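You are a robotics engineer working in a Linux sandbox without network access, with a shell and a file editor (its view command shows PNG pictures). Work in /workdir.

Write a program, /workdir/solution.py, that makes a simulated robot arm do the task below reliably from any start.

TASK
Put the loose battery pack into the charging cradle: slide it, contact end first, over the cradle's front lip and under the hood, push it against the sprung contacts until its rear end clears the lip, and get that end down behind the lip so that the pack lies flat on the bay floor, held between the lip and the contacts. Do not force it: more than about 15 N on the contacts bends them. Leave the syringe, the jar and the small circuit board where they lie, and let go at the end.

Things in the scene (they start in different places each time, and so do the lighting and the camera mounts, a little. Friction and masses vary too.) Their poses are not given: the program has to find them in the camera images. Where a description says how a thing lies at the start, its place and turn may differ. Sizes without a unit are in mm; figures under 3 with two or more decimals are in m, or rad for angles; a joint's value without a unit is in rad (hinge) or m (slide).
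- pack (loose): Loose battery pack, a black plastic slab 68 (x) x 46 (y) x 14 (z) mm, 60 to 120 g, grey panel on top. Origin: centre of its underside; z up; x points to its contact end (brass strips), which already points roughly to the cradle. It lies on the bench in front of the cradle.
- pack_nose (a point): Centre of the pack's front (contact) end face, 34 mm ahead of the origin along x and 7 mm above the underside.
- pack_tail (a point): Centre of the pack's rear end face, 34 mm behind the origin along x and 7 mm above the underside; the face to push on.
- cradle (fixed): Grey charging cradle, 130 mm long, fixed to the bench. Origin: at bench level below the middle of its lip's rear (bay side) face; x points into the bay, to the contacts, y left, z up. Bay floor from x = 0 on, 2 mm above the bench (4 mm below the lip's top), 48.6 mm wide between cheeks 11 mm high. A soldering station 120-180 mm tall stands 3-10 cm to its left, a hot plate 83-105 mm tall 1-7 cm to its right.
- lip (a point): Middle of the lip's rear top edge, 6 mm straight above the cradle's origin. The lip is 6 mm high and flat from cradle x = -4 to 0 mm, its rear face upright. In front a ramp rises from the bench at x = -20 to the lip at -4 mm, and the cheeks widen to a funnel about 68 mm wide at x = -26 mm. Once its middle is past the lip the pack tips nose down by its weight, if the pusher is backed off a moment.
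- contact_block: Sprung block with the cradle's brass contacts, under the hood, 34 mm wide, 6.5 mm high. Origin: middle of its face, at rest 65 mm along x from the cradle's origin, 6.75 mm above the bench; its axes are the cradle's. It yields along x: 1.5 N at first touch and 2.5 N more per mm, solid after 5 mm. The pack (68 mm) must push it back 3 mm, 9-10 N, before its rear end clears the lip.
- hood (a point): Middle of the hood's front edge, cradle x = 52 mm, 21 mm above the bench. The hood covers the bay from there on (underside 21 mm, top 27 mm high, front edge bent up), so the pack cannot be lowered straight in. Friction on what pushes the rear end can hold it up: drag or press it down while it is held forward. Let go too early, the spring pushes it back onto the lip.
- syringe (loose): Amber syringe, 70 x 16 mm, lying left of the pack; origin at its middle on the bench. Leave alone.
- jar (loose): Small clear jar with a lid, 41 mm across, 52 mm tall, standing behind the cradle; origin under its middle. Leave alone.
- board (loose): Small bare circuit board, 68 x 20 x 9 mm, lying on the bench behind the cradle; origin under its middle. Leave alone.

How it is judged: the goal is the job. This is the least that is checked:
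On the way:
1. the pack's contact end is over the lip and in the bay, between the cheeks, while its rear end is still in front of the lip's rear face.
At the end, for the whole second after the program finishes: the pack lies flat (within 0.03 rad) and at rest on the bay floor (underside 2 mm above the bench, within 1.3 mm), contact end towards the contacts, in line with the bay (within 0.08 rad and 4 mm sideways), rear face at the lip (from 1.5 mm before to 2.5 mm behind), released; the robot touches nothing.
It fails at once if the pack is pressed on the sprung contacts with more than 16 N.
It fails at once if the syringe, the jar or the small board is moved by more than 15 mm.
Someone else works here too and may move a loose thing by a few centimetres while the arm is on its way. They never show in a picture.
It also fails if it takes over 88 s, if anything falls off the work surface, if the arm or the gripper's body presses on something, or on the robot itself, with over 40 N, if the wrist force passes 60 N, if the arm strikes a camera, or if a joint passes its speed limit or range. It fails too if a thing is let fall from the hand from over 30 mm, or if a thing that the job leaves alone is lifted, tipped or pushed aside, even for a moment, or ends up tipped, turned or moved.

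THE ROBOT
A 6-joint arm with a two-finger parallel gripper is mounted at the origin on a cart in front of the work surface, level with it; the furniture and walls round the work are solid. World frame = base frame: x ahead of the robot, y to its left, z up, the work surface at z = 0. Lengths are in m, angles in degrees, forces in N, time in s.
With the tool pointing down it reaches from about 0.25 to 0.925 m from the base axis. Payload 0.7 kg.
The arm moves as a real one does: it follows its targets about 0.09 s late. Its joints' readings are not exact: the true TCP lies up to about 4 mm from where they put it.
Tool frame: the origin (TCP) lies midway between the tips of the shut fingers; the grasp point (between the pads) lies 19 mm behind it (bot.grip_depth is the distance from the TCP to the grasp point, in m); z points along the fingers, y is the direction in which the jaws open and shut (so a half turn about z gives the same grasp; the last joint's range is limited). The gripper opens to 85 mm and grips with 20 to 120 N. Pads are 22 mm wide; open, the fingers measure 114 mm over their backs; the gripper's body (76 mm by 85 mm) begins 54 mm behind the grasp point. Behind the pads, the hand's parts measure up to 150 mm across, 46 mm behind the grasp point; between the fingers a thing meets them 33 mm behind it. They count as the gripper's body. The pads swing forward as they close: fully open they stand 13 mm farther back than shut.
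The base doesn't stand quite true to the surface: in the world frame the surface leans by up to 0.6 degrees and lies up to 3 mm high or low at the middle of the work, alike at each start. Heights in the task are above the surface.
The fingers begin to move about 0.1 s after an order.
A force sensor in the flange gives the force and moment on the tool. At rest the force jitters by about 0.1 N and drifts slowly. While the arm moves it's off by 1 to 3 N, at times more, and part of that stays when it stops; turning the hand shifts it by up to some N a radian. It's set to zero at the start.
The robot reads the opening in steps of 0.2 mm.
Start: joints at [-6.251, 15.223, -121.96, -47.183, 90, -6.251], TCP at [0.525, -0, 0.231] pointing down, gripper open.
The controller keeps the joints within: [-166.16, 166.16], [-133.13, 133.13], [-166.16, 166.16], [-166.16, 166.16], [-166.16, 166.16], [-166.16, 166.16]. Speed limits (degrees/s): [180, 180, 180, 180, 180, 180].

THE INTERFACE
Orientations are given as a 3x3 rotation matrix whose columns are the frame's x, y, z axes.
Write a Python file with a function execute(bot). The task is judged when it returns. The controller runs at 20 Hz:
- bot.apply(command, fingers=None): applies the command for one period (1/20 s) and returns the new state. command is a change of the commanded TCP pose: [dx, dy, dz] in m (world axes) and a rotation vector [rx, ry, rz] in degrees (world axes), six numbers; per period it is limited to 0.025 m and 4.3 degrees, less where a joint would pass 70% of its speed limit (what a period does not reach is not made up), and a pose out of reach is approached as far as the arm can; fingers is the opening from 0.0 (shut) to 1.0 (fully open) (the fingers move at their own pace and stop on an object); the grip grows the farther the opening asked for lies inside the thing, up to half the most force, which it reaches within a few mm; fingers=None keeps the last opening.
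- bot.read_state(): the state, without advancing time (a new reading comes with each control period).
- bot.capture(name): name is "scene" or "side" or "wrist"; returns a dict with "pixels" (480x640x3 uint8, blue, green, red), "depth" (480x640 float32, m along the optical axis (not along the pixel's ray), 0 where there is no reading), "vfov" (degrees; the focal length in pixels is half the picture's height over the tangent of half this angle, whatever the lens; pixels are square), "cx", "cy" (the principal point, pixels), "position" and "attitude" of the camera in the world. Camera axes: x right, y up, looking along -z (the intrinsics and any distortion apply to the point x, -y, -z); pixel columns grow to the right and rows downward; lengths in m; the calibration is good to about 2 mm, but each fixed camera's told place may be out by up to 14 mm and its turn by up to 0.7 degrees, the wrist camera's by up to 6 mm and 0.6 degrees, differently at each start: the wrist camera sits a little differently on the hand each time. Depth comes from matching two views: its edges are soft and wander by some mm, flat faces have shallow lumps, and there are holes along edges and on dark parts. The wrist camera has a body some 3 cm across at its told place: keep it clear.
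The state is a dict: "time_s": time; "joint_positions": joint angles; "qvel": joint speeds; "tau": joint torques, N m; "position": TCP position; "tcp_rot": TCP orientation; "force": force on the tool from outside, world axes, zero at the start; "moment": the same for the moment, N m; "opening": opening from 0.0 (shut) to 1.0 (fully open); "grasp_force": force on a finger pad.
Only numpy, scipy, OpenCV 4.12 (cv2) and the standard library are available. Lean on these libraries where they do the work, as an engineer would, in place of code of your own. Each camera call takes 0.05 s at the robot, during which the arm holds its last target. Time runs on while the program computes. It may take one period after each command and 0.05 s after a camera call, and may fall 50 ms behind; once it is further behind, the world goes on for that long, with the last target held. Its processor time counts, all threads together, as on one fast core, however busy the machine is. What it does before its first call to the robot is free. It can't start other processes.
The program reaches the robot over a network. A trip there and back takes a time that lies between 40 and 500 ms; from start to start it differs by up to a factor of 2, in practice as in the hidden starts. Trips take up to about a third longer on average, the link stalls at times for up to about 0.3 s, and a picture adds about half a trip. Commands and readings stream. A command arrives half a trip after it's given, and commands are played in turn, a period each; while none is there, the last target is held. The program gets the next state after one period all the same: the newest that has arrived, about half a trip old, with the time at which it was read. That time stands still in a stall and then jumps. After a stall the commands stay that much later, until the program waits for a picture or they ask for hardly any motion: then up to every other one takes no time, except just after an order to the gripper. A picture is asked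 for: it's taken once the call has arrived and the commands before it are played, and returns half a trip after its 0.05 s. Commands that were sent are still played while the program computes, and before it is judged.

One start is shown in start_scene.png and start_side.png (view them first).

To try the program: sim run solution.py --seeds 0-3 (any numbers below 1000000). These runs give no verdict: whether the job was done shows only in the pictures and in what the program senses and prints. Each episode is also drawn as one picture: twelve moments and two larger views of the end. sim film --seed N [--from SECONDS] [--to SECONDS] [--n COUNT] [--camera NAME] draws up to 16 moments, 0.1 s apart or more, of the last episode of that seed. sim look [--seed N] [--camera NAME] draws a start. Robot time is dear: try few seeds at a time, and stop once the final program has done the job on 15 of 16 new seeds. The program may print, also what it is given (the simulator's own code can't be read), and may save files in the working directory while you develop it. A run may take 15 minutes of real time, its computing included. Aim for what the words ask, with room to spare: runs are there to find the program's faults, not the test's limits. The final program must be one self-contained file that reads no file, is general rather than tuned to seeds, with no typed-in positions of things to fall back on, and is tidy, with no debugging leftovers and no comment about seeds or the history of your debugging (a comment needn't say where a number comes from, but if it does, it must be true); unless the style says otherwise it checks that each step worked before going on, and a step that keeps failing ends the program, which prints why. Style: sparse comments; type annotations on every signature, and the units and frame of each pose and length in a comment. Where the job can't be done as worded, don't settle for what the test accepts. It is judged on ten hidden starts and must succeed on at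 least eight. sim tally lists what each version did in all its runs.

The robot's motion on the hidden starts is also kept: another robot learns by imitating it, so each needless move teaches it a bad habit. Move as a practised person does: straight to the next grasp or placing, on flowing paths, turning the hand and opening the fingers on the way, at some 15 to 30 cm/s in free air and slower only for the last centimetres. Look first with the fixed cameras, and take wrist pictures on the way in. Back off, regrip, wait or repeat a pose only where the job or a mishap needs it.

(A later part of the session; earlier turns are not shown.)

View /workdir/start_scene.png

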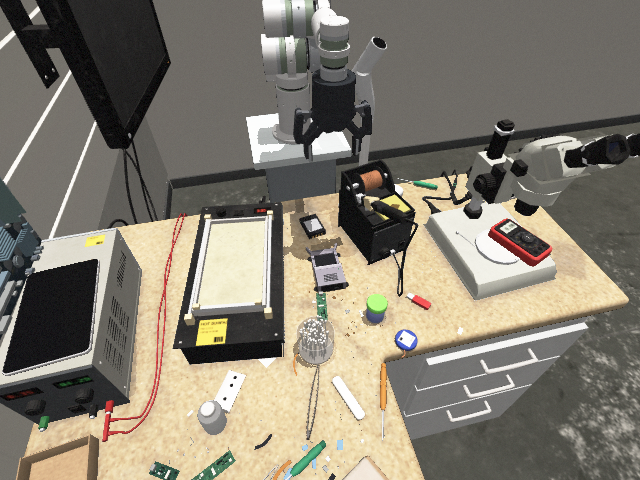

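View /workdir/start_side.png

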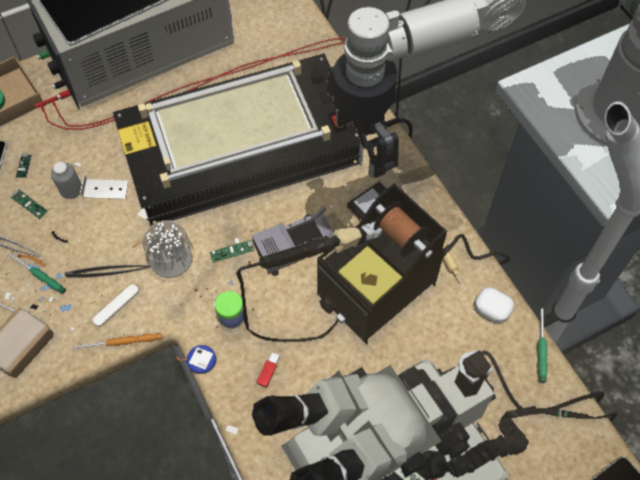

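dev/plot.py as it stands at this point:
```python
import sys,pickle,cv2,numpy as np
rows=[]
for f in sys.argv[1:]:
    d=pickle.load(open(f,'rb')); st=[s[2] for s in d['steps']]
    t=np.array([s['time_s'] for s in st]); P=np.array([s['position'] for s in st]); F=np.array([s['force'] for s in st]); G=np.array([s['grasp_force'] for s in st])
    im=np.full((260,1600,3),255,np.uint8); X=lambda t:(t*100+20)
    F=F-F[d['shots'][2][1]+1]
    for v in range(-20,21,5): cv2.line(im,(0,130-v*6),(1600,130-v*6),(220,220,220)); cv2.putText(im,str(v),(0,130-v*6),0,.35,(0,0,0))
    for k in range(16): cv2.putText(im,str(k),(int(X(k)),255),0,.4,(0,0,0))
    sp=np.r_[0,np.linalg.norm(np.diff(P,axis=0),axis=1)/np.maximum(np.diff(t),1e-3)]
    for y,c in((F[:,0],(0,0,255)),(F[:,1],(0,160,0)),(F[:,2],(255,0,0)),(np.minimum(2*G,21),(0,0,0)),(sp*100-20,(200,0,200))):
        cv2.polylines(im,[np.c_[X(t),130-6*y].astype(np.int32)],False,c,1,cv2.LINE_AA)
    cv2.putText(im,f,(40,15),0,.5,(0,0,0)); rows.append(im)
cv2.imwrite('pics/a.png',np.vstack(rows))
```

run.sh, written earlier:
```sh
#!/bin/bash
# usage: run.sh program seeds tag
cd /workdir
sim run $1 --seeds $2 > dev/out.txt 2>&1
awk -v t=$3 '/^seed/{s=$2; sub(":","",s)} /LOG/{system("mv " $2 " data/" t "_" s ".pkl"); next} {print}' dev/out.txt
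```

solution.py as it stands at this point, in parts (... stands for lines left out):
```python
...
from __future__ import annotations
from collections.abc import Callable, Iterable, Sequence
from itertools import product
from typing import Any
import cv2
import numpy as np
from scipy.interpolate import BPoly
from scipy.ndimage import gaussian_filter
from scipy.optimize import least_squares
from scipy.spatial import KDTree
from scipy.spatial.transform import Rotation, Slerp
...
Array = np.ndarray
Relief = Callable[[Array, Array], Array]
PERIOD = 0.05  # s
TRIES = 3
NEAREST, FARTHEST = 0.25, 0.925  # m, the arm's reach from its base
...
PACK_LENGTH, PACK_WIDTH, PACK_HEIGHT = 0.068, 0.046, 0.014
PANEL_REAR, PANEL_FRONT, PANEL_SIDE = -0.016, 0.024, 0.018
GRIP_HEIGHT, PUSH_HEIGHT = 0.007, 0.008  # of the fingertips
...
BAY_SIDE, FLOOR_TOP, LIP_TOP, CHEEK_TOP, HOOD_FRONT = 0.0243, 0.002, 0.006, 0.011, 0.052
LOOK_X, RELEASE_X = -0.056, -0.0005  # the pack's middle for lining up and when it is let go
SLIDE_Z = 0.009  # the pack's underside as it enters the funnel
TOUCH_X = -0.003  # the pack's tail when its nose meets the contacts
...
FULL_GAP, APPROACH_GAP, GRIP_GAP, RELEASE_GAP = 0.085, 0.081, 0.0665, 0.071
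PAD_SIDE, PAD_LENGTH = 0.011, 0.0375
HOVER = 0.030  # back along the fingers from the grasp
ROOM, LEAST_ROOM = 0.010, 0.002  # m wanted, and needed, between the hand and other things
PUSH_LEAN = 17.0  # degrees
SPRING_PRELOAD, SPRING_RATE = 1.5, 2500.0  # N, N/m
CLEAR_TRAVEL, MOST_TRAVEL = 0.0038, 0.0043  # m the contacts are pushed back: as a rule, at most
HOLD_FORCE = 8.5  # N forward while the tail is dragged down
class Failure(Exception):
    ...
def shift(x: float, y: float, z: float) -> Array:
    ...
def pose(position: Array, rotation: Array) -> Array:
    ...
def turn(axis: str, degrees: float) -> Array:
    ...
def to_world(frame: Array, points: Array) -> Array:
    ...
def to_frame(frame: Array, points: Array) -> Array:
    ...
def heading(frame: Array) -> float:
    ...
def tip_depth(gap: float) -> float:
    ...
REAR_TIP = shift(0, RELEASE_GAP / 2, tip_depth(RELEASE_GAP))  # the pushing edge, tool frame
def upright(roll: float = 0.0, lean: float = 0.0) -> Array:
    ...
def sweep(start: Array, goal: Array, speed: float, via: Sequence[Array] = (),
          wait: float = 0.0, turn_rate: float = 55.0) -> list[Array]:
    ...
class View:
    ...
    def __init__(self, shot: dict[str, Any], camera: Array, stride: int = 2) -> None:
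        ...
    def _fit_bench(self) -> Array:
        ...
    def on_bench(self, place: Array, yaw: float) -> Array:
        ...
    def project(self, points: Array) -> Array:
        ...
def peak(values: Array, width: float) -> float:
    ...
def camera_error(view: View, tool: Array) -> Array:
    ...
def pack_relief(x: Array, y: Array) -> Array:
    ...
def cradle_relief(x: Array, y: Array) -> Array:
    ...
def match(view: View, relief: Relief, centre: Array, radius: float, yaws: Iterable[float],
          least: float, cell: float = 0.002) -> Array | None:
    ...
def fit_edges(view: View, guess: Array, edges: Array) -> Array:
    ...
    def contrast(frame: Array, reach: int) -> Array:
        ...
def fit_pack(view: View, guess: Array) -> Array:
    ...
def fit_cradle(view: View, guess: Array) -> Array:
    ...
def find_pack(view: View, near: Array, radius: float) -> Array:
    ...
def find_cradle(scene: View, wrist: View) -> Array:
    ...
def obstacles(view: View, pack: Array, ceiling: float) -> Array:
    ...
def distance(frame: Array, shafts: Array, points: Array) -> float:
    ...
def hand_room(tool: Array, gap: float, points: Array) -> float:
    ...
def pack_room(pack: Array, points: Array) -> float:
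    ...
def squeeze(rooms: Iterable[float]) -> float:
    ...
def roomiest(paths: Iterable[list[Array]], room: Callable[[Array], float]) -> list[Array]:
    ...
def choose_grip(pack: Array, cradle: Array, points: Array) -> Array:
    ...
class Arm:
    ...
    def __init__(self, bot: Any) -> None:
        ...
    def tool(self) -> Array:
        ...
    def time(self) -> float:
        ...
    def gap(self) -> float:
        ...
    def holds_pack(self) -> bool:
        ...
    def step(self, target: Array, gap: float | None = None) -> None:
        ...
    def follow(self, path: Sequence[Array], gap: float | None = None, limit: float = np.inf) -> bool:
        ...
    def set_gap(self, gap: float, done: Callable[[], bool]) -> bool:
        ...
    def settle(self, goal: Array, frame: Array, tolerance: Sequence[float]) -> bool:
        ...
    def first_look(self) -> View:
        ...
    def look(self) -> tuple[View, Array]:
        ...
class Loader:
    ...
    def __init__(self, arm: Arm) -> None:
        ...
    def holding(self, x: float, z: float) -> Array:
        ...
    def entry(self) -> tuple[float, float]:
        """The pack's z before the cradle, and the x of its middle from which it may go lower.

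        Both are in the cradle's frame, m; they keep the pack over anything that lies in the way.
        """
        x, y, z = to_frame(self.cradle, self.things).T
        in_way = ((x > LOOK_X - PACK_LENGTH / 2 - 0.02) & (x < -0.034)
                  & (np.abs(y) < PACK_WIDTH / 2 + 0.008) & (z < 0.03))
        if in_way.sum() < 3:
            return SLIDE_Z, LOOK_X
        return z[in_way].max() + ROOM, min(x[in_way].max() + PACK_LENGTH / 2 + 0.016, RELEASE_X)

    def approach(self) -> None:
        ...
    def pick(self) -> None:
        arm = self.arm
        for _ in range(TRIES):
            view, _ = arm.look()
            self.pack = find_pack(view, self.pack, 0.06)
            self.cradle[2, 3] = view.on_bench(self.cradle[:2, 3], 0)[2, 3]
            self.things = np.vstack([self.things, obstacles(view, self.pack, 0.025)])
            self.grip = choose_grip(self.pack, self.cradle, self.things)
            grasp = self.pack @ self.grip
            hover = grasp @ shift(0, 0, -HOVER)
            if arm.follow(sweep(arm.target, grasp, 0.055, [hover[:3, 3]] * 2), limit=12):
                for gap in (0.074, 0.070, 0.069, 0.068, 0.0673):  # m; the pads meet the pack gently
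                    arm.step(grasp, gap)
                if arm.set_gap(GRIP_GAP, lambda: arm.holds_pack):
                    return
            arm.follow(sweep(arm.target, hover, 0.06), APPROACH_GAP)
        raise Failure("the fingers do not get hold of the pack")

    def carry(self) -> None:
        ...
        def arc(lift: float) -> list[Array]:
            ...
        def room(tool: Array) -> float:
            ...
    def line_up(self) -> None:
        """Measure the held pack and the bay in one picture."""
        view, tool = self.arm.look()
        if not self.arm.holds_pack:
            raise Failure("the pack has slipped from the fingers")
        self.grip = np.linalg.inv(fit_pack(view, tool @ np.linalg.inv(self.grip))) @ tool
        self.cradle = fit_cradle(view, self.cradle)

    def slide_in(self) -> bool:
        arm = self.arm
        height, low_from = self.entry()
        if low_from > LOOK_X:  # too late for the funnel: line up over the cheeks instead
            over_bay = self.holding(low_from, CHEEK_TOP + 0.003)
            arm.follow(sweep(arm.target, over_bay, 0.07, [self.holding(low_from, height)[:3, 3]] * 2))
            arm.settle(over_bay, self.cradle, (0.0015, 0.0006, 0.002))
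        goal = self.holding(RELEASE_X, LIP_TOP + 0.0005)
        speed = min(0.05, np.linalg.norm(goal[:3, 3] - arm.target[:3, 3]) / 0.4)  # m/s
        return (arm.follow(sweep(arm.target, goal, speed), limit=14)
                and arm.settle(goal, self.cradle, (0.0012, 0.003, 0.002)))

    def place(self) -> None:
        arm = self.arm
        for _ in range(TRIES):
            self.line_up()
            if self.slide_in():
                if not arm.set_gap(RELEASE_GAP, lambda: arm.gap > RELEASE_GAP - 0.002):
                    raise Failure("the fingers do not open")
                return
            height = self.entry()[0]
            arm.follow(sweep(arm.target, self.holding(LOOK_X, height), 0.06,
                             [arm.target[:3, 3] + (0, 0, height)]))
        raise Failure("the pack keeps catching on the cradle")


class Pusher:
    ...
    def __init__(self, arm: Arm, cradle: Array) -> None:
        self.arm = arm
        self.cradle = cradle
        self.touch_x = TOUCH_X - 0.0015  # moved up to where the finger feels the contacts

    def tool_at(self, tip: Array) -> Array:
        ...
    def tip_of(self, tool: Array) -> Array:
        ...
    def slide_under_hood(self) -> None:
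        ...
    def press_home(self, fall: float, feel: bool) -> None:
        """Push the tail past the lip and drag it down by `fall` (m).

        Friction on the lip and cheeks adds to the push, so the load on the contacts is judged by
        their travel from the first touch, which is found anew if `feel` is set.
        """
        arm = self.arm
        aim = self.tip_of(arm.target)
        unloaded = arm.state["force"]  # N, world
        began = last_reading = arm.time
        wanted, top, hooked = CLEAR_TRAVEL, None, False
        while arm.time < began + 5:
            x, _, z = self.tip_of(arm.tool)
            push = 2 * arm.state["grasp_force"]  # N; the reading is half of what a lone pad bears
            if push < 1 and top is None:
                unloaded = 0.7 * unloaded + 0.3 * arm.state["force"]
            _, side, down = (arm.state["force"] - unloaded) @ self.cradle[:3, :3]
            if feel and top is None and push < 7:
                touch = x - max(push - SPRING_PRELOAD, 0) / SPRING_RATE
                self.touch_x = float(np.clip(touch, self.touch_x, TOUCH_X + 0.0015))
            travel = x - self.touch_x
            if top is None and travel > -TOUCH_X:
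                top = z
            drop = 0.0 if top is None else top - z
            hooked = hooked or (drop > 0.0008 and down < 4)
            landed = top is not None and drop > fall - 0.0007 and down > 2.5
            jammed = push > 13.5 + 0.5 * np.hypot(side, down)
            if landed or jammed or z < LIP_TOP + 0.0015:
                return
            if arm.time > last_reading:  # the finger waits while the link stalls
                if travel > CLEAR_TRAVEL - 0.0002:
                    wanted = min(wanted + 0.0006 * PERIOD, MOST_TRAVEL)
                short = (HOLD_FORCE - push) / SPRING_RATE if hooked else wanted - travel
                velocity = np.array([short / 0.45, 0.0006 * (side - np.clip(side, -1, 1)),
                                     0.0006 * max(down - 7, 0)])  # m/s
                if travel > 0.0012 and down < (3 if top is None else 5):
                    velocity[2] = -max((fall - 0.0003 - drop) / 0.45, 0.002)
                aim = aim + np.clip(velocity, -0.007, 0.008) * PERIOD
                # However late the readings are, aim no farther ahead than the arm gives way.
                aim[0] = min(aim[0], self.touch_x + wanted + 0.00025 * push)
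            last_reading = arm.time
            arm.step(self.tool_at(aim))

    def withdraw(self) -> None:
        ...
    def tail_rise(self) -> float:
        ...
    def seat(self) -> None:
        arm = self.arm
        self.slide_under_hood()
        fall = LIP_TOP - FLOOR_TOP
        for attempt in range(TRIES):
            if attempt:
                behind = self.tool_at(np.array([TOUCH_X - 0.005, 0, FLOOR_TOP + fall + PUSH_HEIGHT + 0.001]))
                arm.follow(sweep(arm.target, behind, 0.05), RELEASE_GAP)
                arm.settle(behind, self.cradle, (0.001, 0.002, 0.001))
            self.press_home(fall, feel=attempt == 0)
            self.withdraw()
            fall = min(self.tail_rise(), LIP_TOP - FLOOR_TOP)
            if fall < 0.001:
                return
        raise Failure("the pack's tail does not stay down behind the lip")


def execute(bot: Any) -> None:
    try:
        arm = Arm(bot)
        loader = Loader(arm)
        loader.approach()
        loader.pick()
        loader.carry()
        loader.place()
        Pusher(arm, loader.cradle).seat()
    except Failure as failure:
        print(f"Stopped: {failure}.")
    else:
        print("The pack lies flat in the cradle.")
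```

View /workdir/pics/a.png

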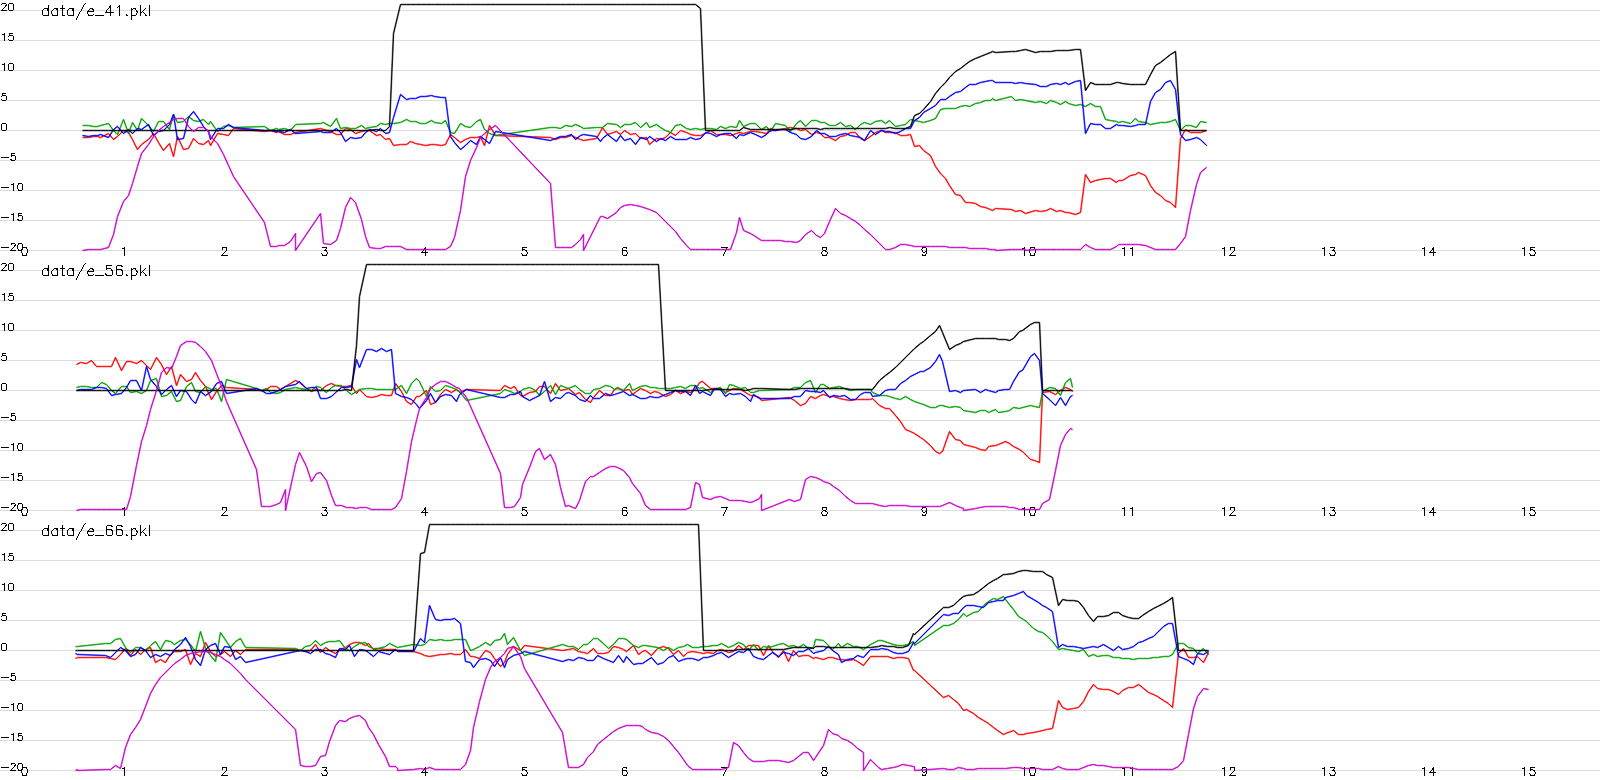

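```bash
cd /workdir; python3 - <<'E'
s=open('dev/src.py').read()
def rep(a,b):
    global s
    assert a in s,a
    s=s.replace(a,b)
rep('''                aim[0] = min(aim[0], self.touch_x + wanted + 0.00025 * push)
''','''                give = 0.00025 * (push if top is None else max(push, HOLD_FORCE))  # m
                aim[0] = min(aim[0], self.touch_x + wanted + give)
''')
rep('''        return z[in_way].max() + ROOM, min(x[in_way].max() + PACK_LENGTH / 2 + 0.016, RELEASE_X)
''','''        past = x[in_way].max() + PACK_LENGTH / 2 + 0.016
        return z[in_way].max() + ROOM, float(np.clip(past, RELEASE_X - 0.010, RELEASE_X))
''')
open('dev/src.py','w').write(s)
# fault-injected copies
f=s
f=f.replace("            grasp = self.pack @ self.grip\n","            grasp = self.pack @ (shift(0,-.04,.003) if _==0 else np.eye(4)) @ self.grip\n")
f=f.replace("            if landed or jammed or","            if (feel and travel>.0024) or landed or jammed or")
open('dev/f1.py','w').write(f+open('dev/logger.py').read()+open('dev/wrap.py').read())
f=s
f=f.replace("            self.line_up()\n","            self.line_up()\n            if _==0: self.cradle=self.cradle@shift(0,.004,0)\n")
f=f.replace("            if landed or jammed or","            if (feel and drop>.0005) or landed or jammed or")
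open('dev/f2.py','w').write(f+open('dev/logger.py').read()+open('dev/wrap.py').read())
E
dev/run.sh dev/f1.py 44 f1 > dev/f1.txt; dev/run.sh dev/f2.py 13 f2 > dev/f2.txt; awk '!/ cmd /||NR%3==0' dev/f1.txt dev/f2.txt; python3 dev/plot.py data/f?_*.pkl
```

```text
seed 44: stopped at 2.40 s: the program stopped with an error, or used up its computing time (2.4 s, 0.15 s of it while the program computed)
  peaks (forces smoothed over 0.04 s; joint_speed as a share of its limit): {'wrist_N': 0.62, 'joint_speed': 0.41}
  printed:
    Traceback (most recent call last):
      File "/workdir/dev/f1.py", line 749, in execute
        try: _execute(bot)
             ~~~~~~~~^^^^^
      File "/workdir/dev/f1.py", line 725, in execute
        loader.pick()
        ~~~~~~~~~~~^^
      File "/workdir/dev/f1.py", line 552, in pick
        grasp = self.pack @ (shift(0,-.04,.003) if _==0 else np.eye(4)) @ self.grip
                                                   ^^^^
    ValueError: The truth value of an array with more than one element is ambiguous. Use a.any() or a.all()
    cradle [ 0.591  -0.0491 -0.001 ] 7.058796096098245
    pack [ 0.4596 -0.0387  0.001 ] 8.409305423390366 grip -2.0409762250175425e-34 -0.0 path 30 0.020552070811390877
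seed 44 drawn, picture: /workdir/pics/film_26_44.png
1 run
seed 13: ran (20.47 s, 0.18 s of it while the program computed)
  peaks (forces smoothed over 0.04 s; joint_speed as a share of its limit): {'wrist_N': 16.46, 'joint_speed': 0.41}; upsets: ['pack was moved 32 mm at 1.4 s']
  printed:
    cradle [ 0.5952 -0.0202  0.001 ] -1.9785769983631267
    pack [ 0.4194 -0.0099  0.001 ] -12.369288021932624 grip -2.0409762250175425e-34 -0.0 path 38 0.01369312684983015
    pack [ 0.3999 -0.0357  0.002 ] -12.35480278915364 grip -2.0409762250175425e-34 -0.0 0.03273015469312668
    entry (np.float64(0.02710561511826784), -0.0105)
    in hand [-0.1201  0.3659 -0.606 ] cradle change [-2.0983  0.3495  0.0764] -0.10019815059937587
    in hand [-0.0198  0.2048  0.4389] cradle change [ 0.1027 -3.789   0.0024] -0.21211563235583153
    placed [-0.5736 -1.2353  8.2278]
      13.26 cmd -5.00 0.00 14.00 at -7.74 14.94 c -3.24 drop 0.00 push 0.31 down 0.61 side 0.16 False
      13.42 cmd -3.80 0.00 14.00 at -4.74 14.65 c -0.24 drop 0.00 push 0.39 down -0.63 side 0.14 False
      13.51 cmd -2.60 0.00 14.00 at -4.24 14.57 c 0.00 drop 0.00 push 0.42 down 0.21 side -0.06 False
      13.51 cmd -2.60 0.00 14.00 at -4.24 14.57 c 0.00 drop 0.00 push 0.42 down 0.07 side -0.02 False
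      13.88 cmd -1.80 0.00 14.00 at -3.00 14.47 c 0.00 drop 0.00 push 0.34 down 0.05 side 0.08 False
      14.02 cmd -0.60 0.00 14.00 at -2.26 14.56 c 0.00 drop 0.00 push 0.52 down -0.23 side 0.04 False
      14.18 cmd 0.60 0.00 14.00 at -1.69 14.45 c 0.48 drop 0.00 push 2.77 down 0.78 side -0.34 False
      14.32 cmd 1.61 0.00 14.00 at -0.68 14.26 c 1.49 drop 0.00 push 5.73 down 2.00 side -0.12 False
      14.47 cmd 2.28 0.00 13.65 at 0.17 14.15 c 2.33 drop 0.00 push 8.48 down 3.94 side 1.12 False
      14.62 cmd 2.70 0.05 13.65 at 0.85 14.02 c 3.02 drop 0.00 push 11.01 down 6.02 side 2.18 False
      14.78 cmd 2.91 0.16 13.65 at 1.28 13.86 c 3.45 drop 0.16 push 12.36 down 7.38 side 1.93 False
    heights 2.0781065895446784 1.2058877521631504 touch -0.0021662218583279338
      16.62 cmd -7.60 0.00 13.48 at -8.39 13.30 c -6.22 drop 0.00 push 0.00 down -0.07 side -0.09 False
      16.77 cmd -6.40 0.00 13.48 at -7.98 13.48 c -5.81 drop 0.00 push 0.00 down 0.39 side -0.22 False
      16.93 cmd -5.20 0.00 13.48 at -5.98 14.29 c -3.82 drop 0.00 push 0.00 down 0.64 side -0.38 False
      17.08 cmd -4.00 0.00 13.48 at -4.96 14.09 c -2.79 drop 0.00 push 0.00 down -0.40 side -0.06 False
      17.23 cmd -2.80 0.00 13.48 at -3.86 14.01 c -1.69 drop 0.00 push 0.00 down 0.21 side 0.25 False
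      17.38 cmd -1.60 0.00 13.48 at -2.69 14.02 c -0.52 drop 0.00 push 0.00 down 0.04 side 0.29 False
      17.53 cmd -0.40 0.00 13.48 at -1.52 14.09 c 0.64 drop 0.00 push 0.00 down 0.35 side -0.23 False
      17.65 cmd 0.53 0.00 13.24 at -0.60 14.16 c 1.57 drop 0.00 push 0.00 down 0.05 side -0.09 False
      17.83 cmd 0.92 0.00 12.75 at 0.69 14.29 c 2.85 drop 0.00 push 0.00 down -0.35 side -0.16 False
      17.98 cmd 1.18 0.00 12.03 at 1.04 14.29 c 3.20 drop 0.05 push 2.19 down 1.28 side 0.30 False
      18.06 cmd 1.37 0.00 11.39 at 1.07 13.88 c 3.24 drop 0.46 push 3.56 down 2.66 side 0.44 False
      18.27 cmd 1.54 0.00 11.29 at 0.90 12.03 c 3.07 drop 2.31 push 4.79 down 1.17 side 0.11 True
    heights 0.1123563646719776 0.11673119637822804 touch -0.0021662218583279338
    The pack lies flat in the cradle.
seed 13 drawn, picture: /workdir/pics/film_27_13.png
1 run
Traceback (most recent call last):
  File "/workdir/dev/plot.py", line 7, in <module>
    F=F-F[d['shots'][2][1]+1]
        ~^^^^^^^^^^^^^^^^^^^^
IndexError: index 31 is out of bounds for axis 0 with size 30
```

```bash
cd /workdir; sed -i 's/if _==0 else np.eye(4)) @ self.grip/if not hasattr(self,"k") else np.eye(4)) @ self.grip; self.k=1/' dev/f1.py; dev/run.sh dev/f1.py 44 f1 > dev/f1.txt; awk '!/ cmd /||NR%3==0' dev/f1.txt; sed -i 's/t\*100+20/t*75+20/; s/range(16)/range(21)/' dev/plot.py; python3 dev/plot.py data/f?_*.pkl
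```

View /workdir/pics/a.png

```text
seed 44: ran (19.11 s, 0.15 s of it while the program computed)
  peaks (forces smoothed over 0.04 s; joint_speed as a share of its limit): {'wrist_N': 14.49, 'joint_speed': 0.41}
  printed:
    cradle [ 0.591  -0.0491 -0.001 ] 7.058796096098245
    pack [ 0.4596 -0.0387  0.001 ] 8.409305423390366 grip -2.0409762250175425e-34 -0.0 path 30 0.020552070811390877
    pack [ 0.4615 -0.0375  0.0014] 8.366099976996065 grip -2.0409762250175425e-34 -0.0 0.0
    pack [ 0.4613 -0.0369  0.0018] 8.445726343039448 grip -2.0409762250175425e-34 -0.0 0.02417287603020668
    entry (0.009, -0.056)
    in hand [-0.0555 -1.1844 -0.6465] cradle change [ 2.2196 -0.0824 -0.265 ] 0.2459606267490324
    placed [-1.0475 -0.1105  7.0281]
      12.01 cmd -5.00 0.00 14.00 at -7.71 14.88 c -3.21 drop 0.00 push 0.30 down 0.22 side 0.03 False
      12.14 cmd -3.80 0.00 14.00 at -5.27 14.68 c -0.77 drop 0.00 push 0.25 down 0.04 side -0.60 False
      12.31 cmd -2.60 0.00 14.00 at -4.33 14.59 c 0.00 drop 0.00 push 0.22 down 0.12 side -0.38 False
      12.46 cmd -1.40 0.00 14.00 at -3.15 14.47 c 0.24 drop 0.00 push 2.11 down 0.39 side -0.08 False
      12.61 cmd -0.31 -0.00 14.00 at -2.21 14.38 c 1.19 drop 0.00 push 4.46 down 2.71 side -0.95 False
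      12.75 cmd 0.45 -0.01 14.00 at -1.30 14.30 c 2.09 drop 0.00 push 6.80 down 4.31 side -1.49 False
    heights 3.311862789707248 1.904296064239896 touch -0.003388450149856034
      14.77 cmd -7.60 0.00 14.95 at -8.54 14.57 c -5.15 drop 0.00 push 0.00 down 0.40 side 0.07 False
      14.93 cmd -6.40 0.00 14.95 at -8.07 14.85 c -4.68 drop 0.00 push 0.00 down -0.20 side 0.06 False
      15.06 cmd -5.20 0.00 14.95 at -6.99 15.35 c -3.60 drop 0.00 push 0.00 down 0.45 side -0.20 False
      15.23 cmd -4.00 0.00 14.95 at -5.36 15.76 c -1.97 drop 0.00 push 0.00 down 0.16 side 0.13 False
      15.37 cmd -2.80 0.00 14.95 at -4.49 15.69 c -1.10 drop 0.00 push 0.00 down -0.38 side 0.23 False
      15.52 cmd -1.60 0.00 14.95 at -3.45 15.71 c -0.06 drop 0.00 push 0.27 down 0.01 side 0.05 False
      15.68 cmd -0.44 0.00 14.95 at -2.58 15.63 c 0.80 drop 0.00 push 2.71 down 0.61 side -0.25 False
      15.83 cmd 0.46 0.00 14.60 at -1.57 15.62 c 1.81 drop 0.00 push 4.83 down 0.48 side -1.59 False
      15.97 cmd 1.02 -0.08 13.55 at -0.77 15.54 c 2.62 drop 0.00 push 6.93 down 1.52 side -2.57 False
      16.13 cmd 1.33 -0.22 12.85 at 0.08 15.13 c 3.47 drop 0.14 push 11.11 down 8.58 side -2.36 False
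      16.27 cmd 1.40 -0.33 13.07 at 0.47 14.00 c 3.85 drop 1.27 push 6.53 down 1.12 side -3.17 True
      16.43 cmd 1.63 -0.52 12.45 at 0.42 13.10 c 3.81 drop 2.17 push 7.11 down 1.06 side -2.86 True
      16.58 cmd 1.82 -0.68 11.96 at 0.46 13.02 c 3.85 drop 2.25 push 7.92 down 0.63 side -2.46 True
      16.72 cmd 1.86 -0.82 11.58 at 0.43 12.29 c 3.82 drop 2.98 push 8.55 down 0.80 side -2.56 True
      16.88 cmd 1.83 -0.97 11.28 at 0.37 11.57 c 3.76 drop 3.71 push 8.94 down 1.02 side -2.16 True
    heights 0.12896512426269213 0.1428763154559566 touch -0.003388450149856034
    The pack lies flat in the cradle.
seed 44 drawn, picture: /workdir/pics/film_28_44.png
1 run
```

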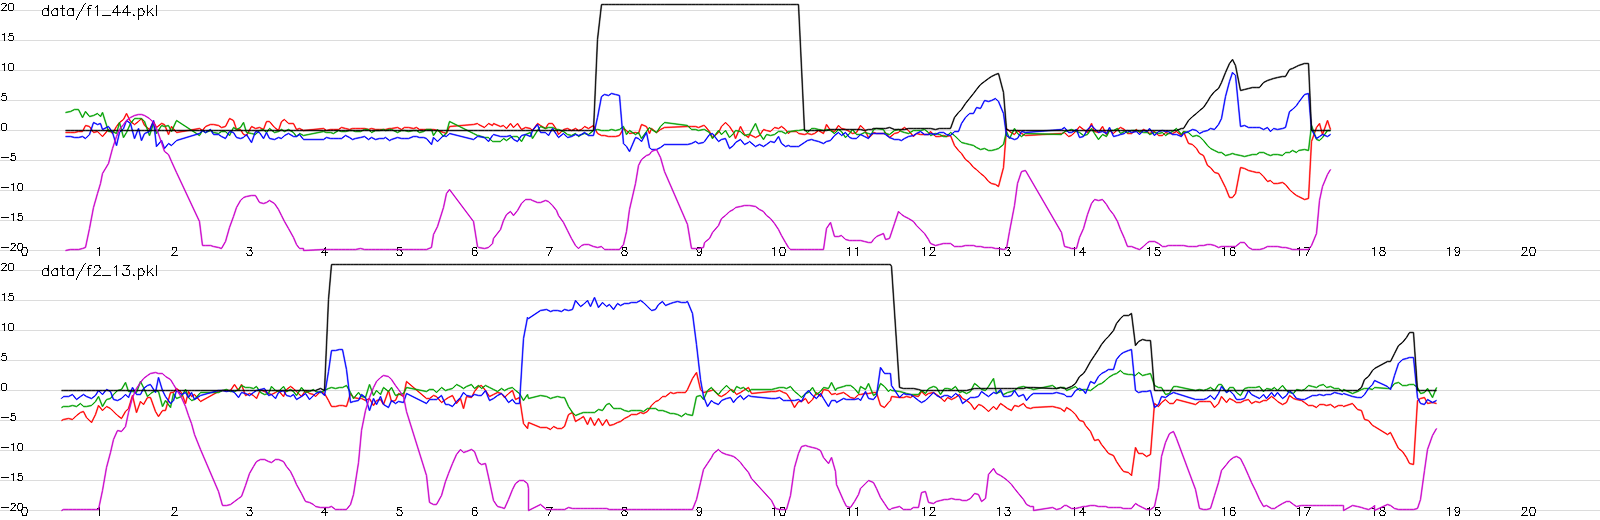

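```bash
cd /workdir; python3 - <<'E'
s=open('dev/src.py').read()
def rep(a,b):
    global s
    assert a in s,a
    s=s.replace(a,b)
rep('''where the finger feels the contacts
''','''where the finger feels the contacts
        self.deepest = 0.0  # the contacts' greatest travel
''')
rep('''            travel = x - self.touch_x
''','''            travel = x - self.touch_x
            self.deepest = max(self.deepest, travel)
''')
rep('''            if fall < 0.001:
''','''            if fall < 0.001:
                print(f"Seated at try {attempt + 1}: the tail is {fall * 1000:.1f} mm off the bay floor, "
                      f"the contacts yielded {self.deepest * 1000:.1f} mm at most.")
''')
rep('''    else:
        print("The pack lies flat in the cradle.")
''','')
rep('''    def slide_in(self) -> bool:
''','''    def slide_in(self) -> bool:
        """Bring the pack's middle on to the lip; False if it catches on the way."""
''')
rep('''        wanted, top, hooked = CLEAR_TRAVEL, None, False
''','''        wanted = CLEAR_TRAVEL
        top = None  # the fingertip's z when the tail reaches the lip's edge
        hooked = False  # whether the tail has begun to drop behind the lip
''')
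open('dev/src.py','w').write(s)
E
grep -v '#DBG' dev/src.py > solution.py; awk 'length>112' solution.py; grep -n 'print(\|DBG\|seed' solution.py; python3 -c "
import ast
t=ast.parse(open('solution.py').read())
for n in ast.walk(t):
    if isinstance(n,ast.FunctionDef) and (n.returns is None or any(a.annotation is None and a.arg!='self' for a in n.args.args)): print('unannotated',n.name)
"; sim run solution.py --seeds 1000-1007
```

```text
710:                print(f"Seated at try {attempt + 1}: the tail is {fall * 1000:.1f} mm off the bay floor, "
726:        print(f"Stopped: {failure}.")
seed 1000: ran (12.02 s, 0.1 s of it while the program computed)
  peaks (forces smoothed over 0.04 s; joint_speed as a share of its limit): {'wrist_N': 11.72, 'joint_speed': 0.39}; upsets: ['pack was moved 30 mm at 1.0 s']
  printed:
    Seated at try 1: the tail is 0.4 mm off the bay floor, the contacts yielded 3.9 mm at most.
seed 1001: ran (13.42 s, 0.1 s of it while the program computed)
  peaks (forces smoothed over 0.04 s; joint_speed as a share of its limit): {'wrist_N': 13.08, 'joint_speed': 0.41}; upsets: ['pack was moved 31 mm at 1.3 s']
  printed:
    Seated at try 1: the tail is 0.3 mm off the bay floor, the contacts yielded 4.2 mm at most.
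seed 1002: ran (11.7 s, 0.12 s of it while the program computed)
  peaks (forces smoothed over 0.04 s; joint_speed as a share of its limit): {'wrist_N': 13.38, 'joint_speed': 0.41}
  printed:
    Seated at try 1: the tail is 0.2 mm off the bay floor, the contacts yielded 3.6 mm at most.
seed 1003: ran (11.94 s, 0.13 s of it while the program computed)
  peaks (forces smoothed over 0.04 s; joint_speed as a share of its limit): {'wrist_N': 11.48, 'joint_speed': 0.4}; upsets: ['pack was moved 34 mm at 1.2 s']
  printed:
    Seated at try 1: the tail is 0.4 mm off the bay floor, the contacts yielded 3.9 mm at most.
seed 1004: ran (12.97 s, 0.09 s of it while the program computed)
  peaks (forces smoothed over 0.04 s; joint_speed as a share of its limit): {'wrist_N': 11.85, 'joint_speed': 0.4}; upsets: ['pack was moved 32 mm at 1.2 s']
  printed:
    Seated at try 1: the tail is 0.5 mm off the bay floor, the contacts yielded 4.1 mm at most.
seed 1005: ran (11.39 s, 0.1 s of it while the program computed)
  peaks (forces smoothed over 0.04 s; joint_speed as a share of its limit): {'wrist_N': 13.58, 'joint_speed': 0.41}
  printed:
    Seated at try 1: the tail is 0.1 mm off the bay floor, the contacts yielded 3.5 mm at most.
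seed 1006: ran (12.35 s, 0.1 s of it while the program computed)
  peaks (forces smoothed over 0.04 s; joint_speed as a share of its limit): {'wrist_N': 17.77, 'joint_speed': 0.4}; upsets: ['pack was moved 27 mm at 1.2 s']
  printed:
    Seated at try 1: the tail is -0.0 mm off the bay floor, the contacts yielded 3.5 mm at most.
seed 1007: ran (12.13 s, 0.09 s of it while the program computed)
  peaks (forces smoothed over 0.04 s; joint_speed as a share of its limit): {'wrist_N': 16.89, 'joint_speed': 0.4}; upsets: ['pack was moved 19 mm at 1.0 s']
  printed:
    Seated at try 1: the tail is 0.2 mm off the bay floor, the contacts yielded 3.5 mm at most.
seed 1000 drawn, picture: /workdir/pics/film_36_1000.png
seed 1001 drawn, picture: /workdir/pics/film_36_1001.png
seed 1002 drawn, picture: /workdir/pics/film_36_1002.png
seed 1003 drawn, picture: /workdir/pics/film_36_1003.png
seed 1004 drawn, picture: /workdir/pics/film_36_1004.png
seed 1005 drawn, picture: /workdir/pics/film_36_1005.png
seed 1006 drawn, picture: /workdir/pics/film_36_1006.png
seed 1007 drawn, picture: /workdir/pics/film_36_1007.png
8 run
```

```bash
cd /workdir; sim run solution.py --seeds 1008-1015; python3 - <<'E'
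import cv2,glob,numpy as np
ims=[]
for s in range(1000,1016):
    im=cv2.imread(glob.glob(f'pics/film_*_{s}.png')[0])[775:1075,100:600].copy(); cv2.putText(im,str(s),(5,22),0,.8,(0,0,255),2); ims.append(im)
cv2.imwrite('pics/a.png',np.vstack([np.hstack(ims[i:i+4]) for i in range(0,16,4)]))
E
sim tally solution.py
```

View /workdir/pics/a.png

```text
seed 1008: ran (12.15 s, 0.12 s of it while the program computed)
  peaks (forces smoothed over 0.04 s; joint_speed as a share of its limit): {'wrist_N': 12.64, 'joint_speed': 0.41}; upsets: ['pack was moved 19 mm at 1.1 s']
  printed:
    Seated at try 1: the tail is 0.2 mm off the bay floor, the contacts yielded 3.7 mm at most.
seed 1009: ran (12.22 s, 0.12 s of it while the program computed)
  peaks (forces smoothed over 0.04 s; joint_speed as a share of its limit): {'wrist_N': 13.7, 'joint_speed': 0.41}; upsets: ['pack was moved 32 mm at 1.0 s']
  printed:
    Seated at try 1: the tail is 0.1 mm off the bay floor, the contacts yielded 3.6 mm at most.
seed 1010: ran (12.6 s, 0.11 s of it while the program computed)
  peaks (forces smoothed over 0.04 s; joint_speed as a share of its limit): {'wrist_N': 18.26, 'joint_speed': 0.41}
  printed:
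    Seated at try 1: the tail is 0.2 mm off the bay floor, the contacts yielded 3.6 mm at most.
seed 1011: ran (11.84 s, 0.12 s of it while the program computed)
  peaks (forces smoothed over 0.04 s; joint_speed as a share of its limit): {'wrist_N': 14.18, 'joint_speed': 0.39}; upsets: ['pack was moved 32 mm at 0.9 s']
  printed:
    Seated at try 1: the tail is 0.1 mm off the bay floor, the contacts yielded 3.6 mm at most.
seed 1012: ran (11.25 s, 0.09 s of it while the program computed)
  peaks (forces smoothed over 0.04 s; joint_speed as a share of its limit): {'wrist_N': 13.53, 'joint_speed': 0.42}
  printed:
    Seated at try 1: the tail is 0.2 mm off the bay floor, the contacts yielded 3.5 mm at most.
seed 1013: ran (11.93 s, 0.1 s of it while the program computed)
  peaks (forces smoothed over 0.04 s; joint_speed as a share of its limit): {'wrist_N': 13.93, 'joint_speed': 0.41}; upsets: ['pack was moved 30 mm at 1.0 s']
  printed:
    Seated at try 1: the tail is 0.0 mm off the bay floor, the contacts yielded 3.6 mm at most.
seed 1014: ran (11.42 s, 0.11 s of it while the program computed)
  peaks (forces smoothed over 0.04 s; joint_speed as a share of its limit): {'wrist_N': 12.47, 'joint_speed': 0.4}
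  printed:
    Seated at try 1: the tail is 0.1 mm off the bay floor, the contacts yielded 3.6 mm at most.
seed 1015: ran (11.93 s, 0.12 s of it while the program computed)
  peaks (forces smoothed over 0.04 s; joint_speed as a share of its limit): {'wrist_N': 13.68, 'joint_speed': 0.39}; upsets: ['pack was moved 29 mm at 1.2 s']
  printed:
    Seated at try 1: the tail is 0.1 mm off the bay floor, the contacts yielded 3.4 mm at most.
seed 1008 drawn, picture: /workdir/pics/film_44_1008.png
seed 1009 drawn, picture: /workdir/pics/film_44_1009.png
seed 1010 drawn, picture: /workdir/pics/film_44_1010.png
seed 1011 drawn, picture: /workdir/pics/film_44_1011.png
seed 1012 drawn, picture: /workdir/pics/film_44_1012.png
seed 1013 drawn, picture: /workdir/pics/film_44_1013.png
seed 1014 drawn, picture: /workdir/pics/film_44_1014.png
seed 1015 drawn, picture: /workdir/pics/film_44_1015.png
8 run
version 1, dev/grab.py: 6 runs, on seeds 0-5; peak wrist force 0 N, highest fall 0 mm, largest shift of a thing to be left alone 0 mm
version 2, dev/e1.py: 2 runs, on seeds 1,3; peak wrist force 8 N, highest fall 0 mm, largest shift of a thing to be left alone 0 mm
version 3, dev/logged.py: 1 runs, on seeds 1; peak wrist force 7 N, highest fall 0 mm, largest shift of a thing to be left alone 0 mm
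version 4, dev/logged.py: 1 runs, on seeds 1; peak wrist force 19 N, highest fall 0 mm, largest shift of a thing to be left alone 0 mm
version 5, dev/logged.py: 2 runs, on seeds 1,3; peak wrist force 18 N, highest fall 0 mm, largest shift of a thing to be left alone 0 mm
version 6, dev/logged.py: 4 runs, on seeds 2,12,21,33; peak wrist force 18 N, highest fall 0 mm, largest shift of a thing to be left alone 0 mm
version 7, dev/logged.py: 6 runs, on seeds 47,49,59,66,78,111; peak wrist force 26 N, highest fall 0 mm, largest shift of a thing to be left alone 0 mm
version 8, dev/logged.py: 3 runs, on seeds 41,56,66; peak wrist force 17 N, highest fall 0 mm, largest shift of a thing to be left alone 0 mm
version 9, dev/f1.py: 1 runs, on seeds 44; peak wrist force 1 N, highest fall 0 mm, largest shift of a thing to be left alone 0 mm
version 10, dev/f2.py: 1 runs, on seeds 13; peak wrist force 16 N, highest fall 0 mm, largest shift of a thing to be left alone 0 mm
version 11, dev/f1.py: 1 runs, on seeds 44; peak wrist force 14 N, highest fall 0 mm, largest shift of a thing to be left alone 0 mm
version 12, solution.py as it stands: 16 runs, on seeds 1000-1015; peak wrist force 18 N, highest fall 0 mm, largest shift of a thing to be left alone 0 mm
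```

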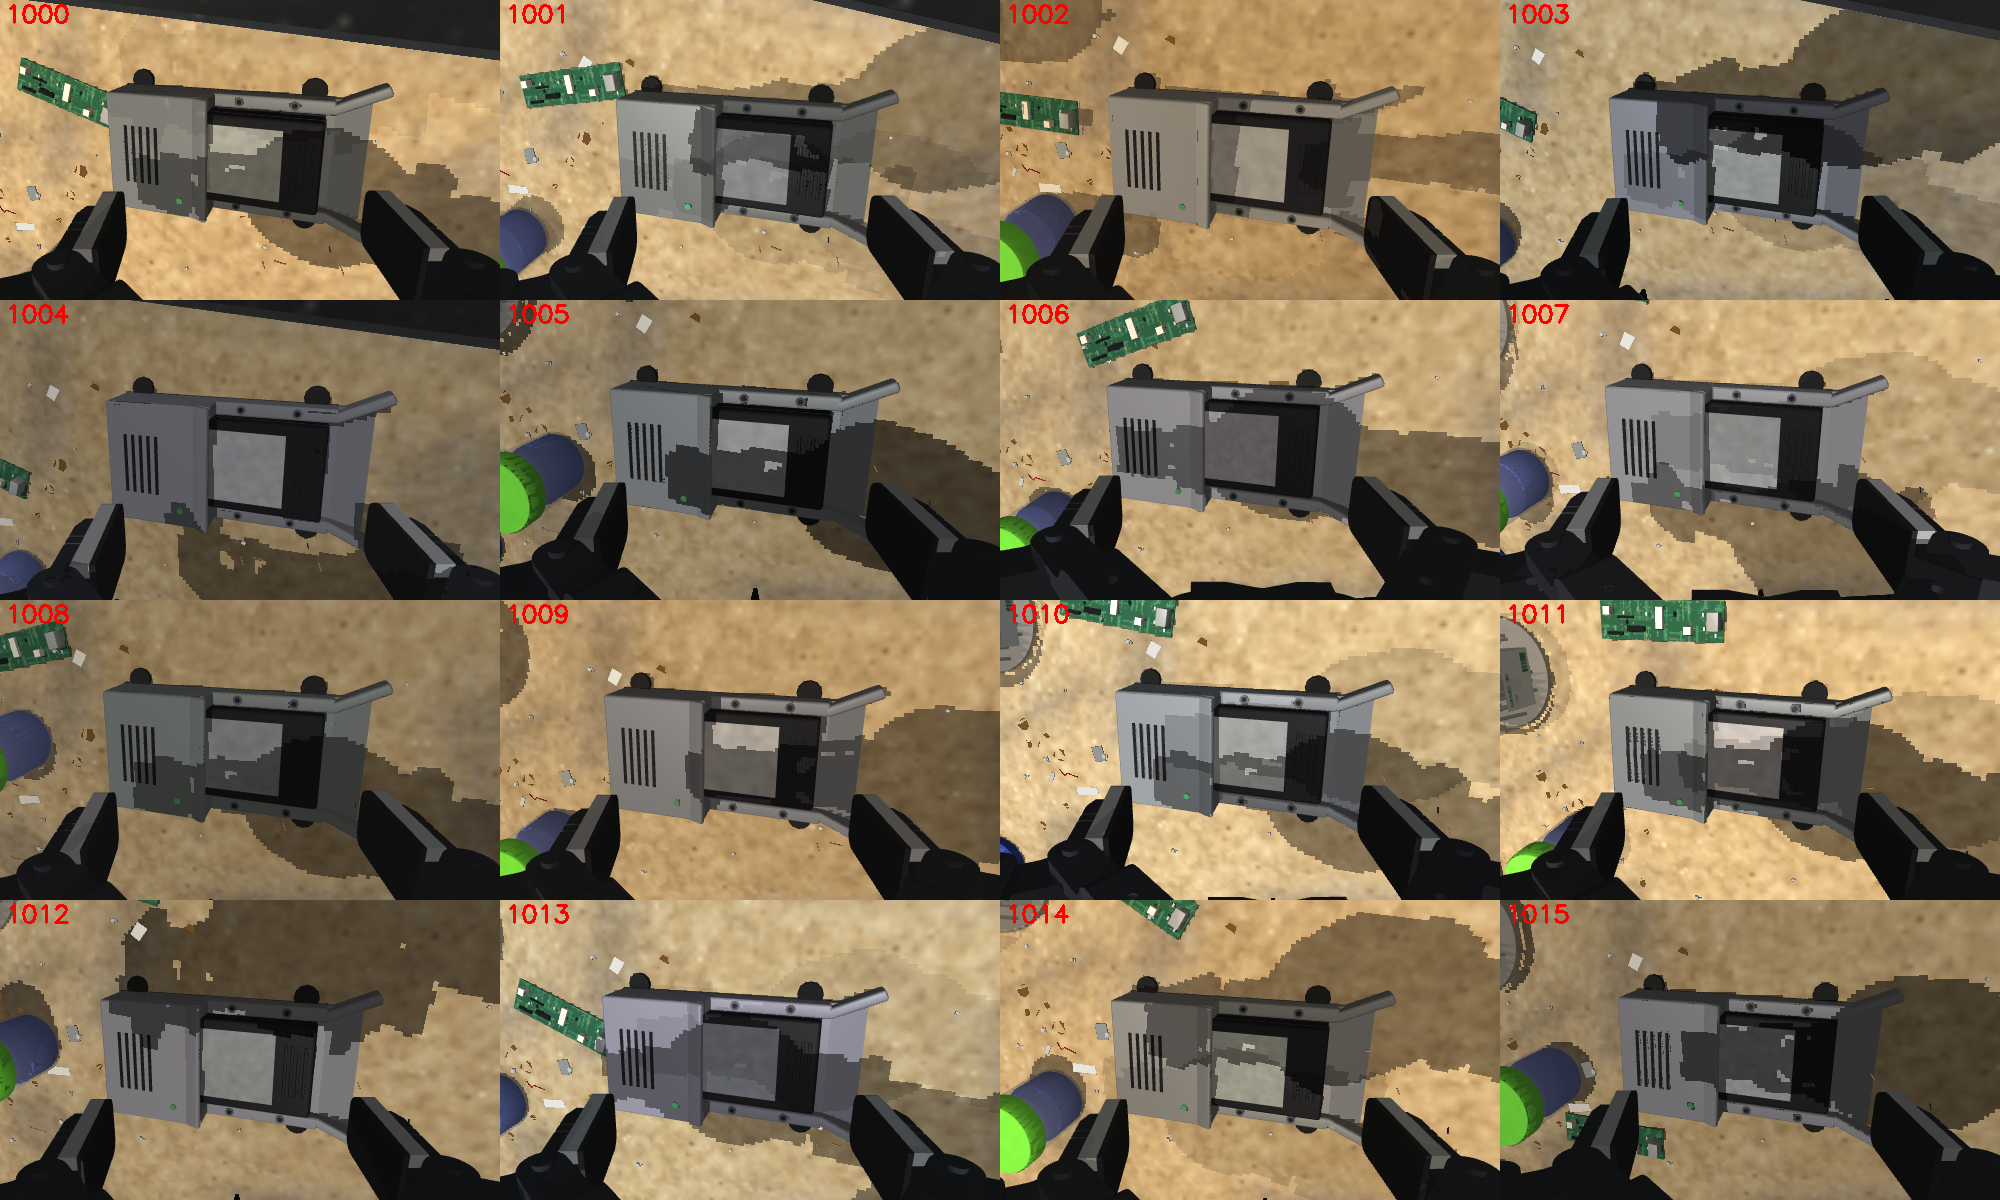

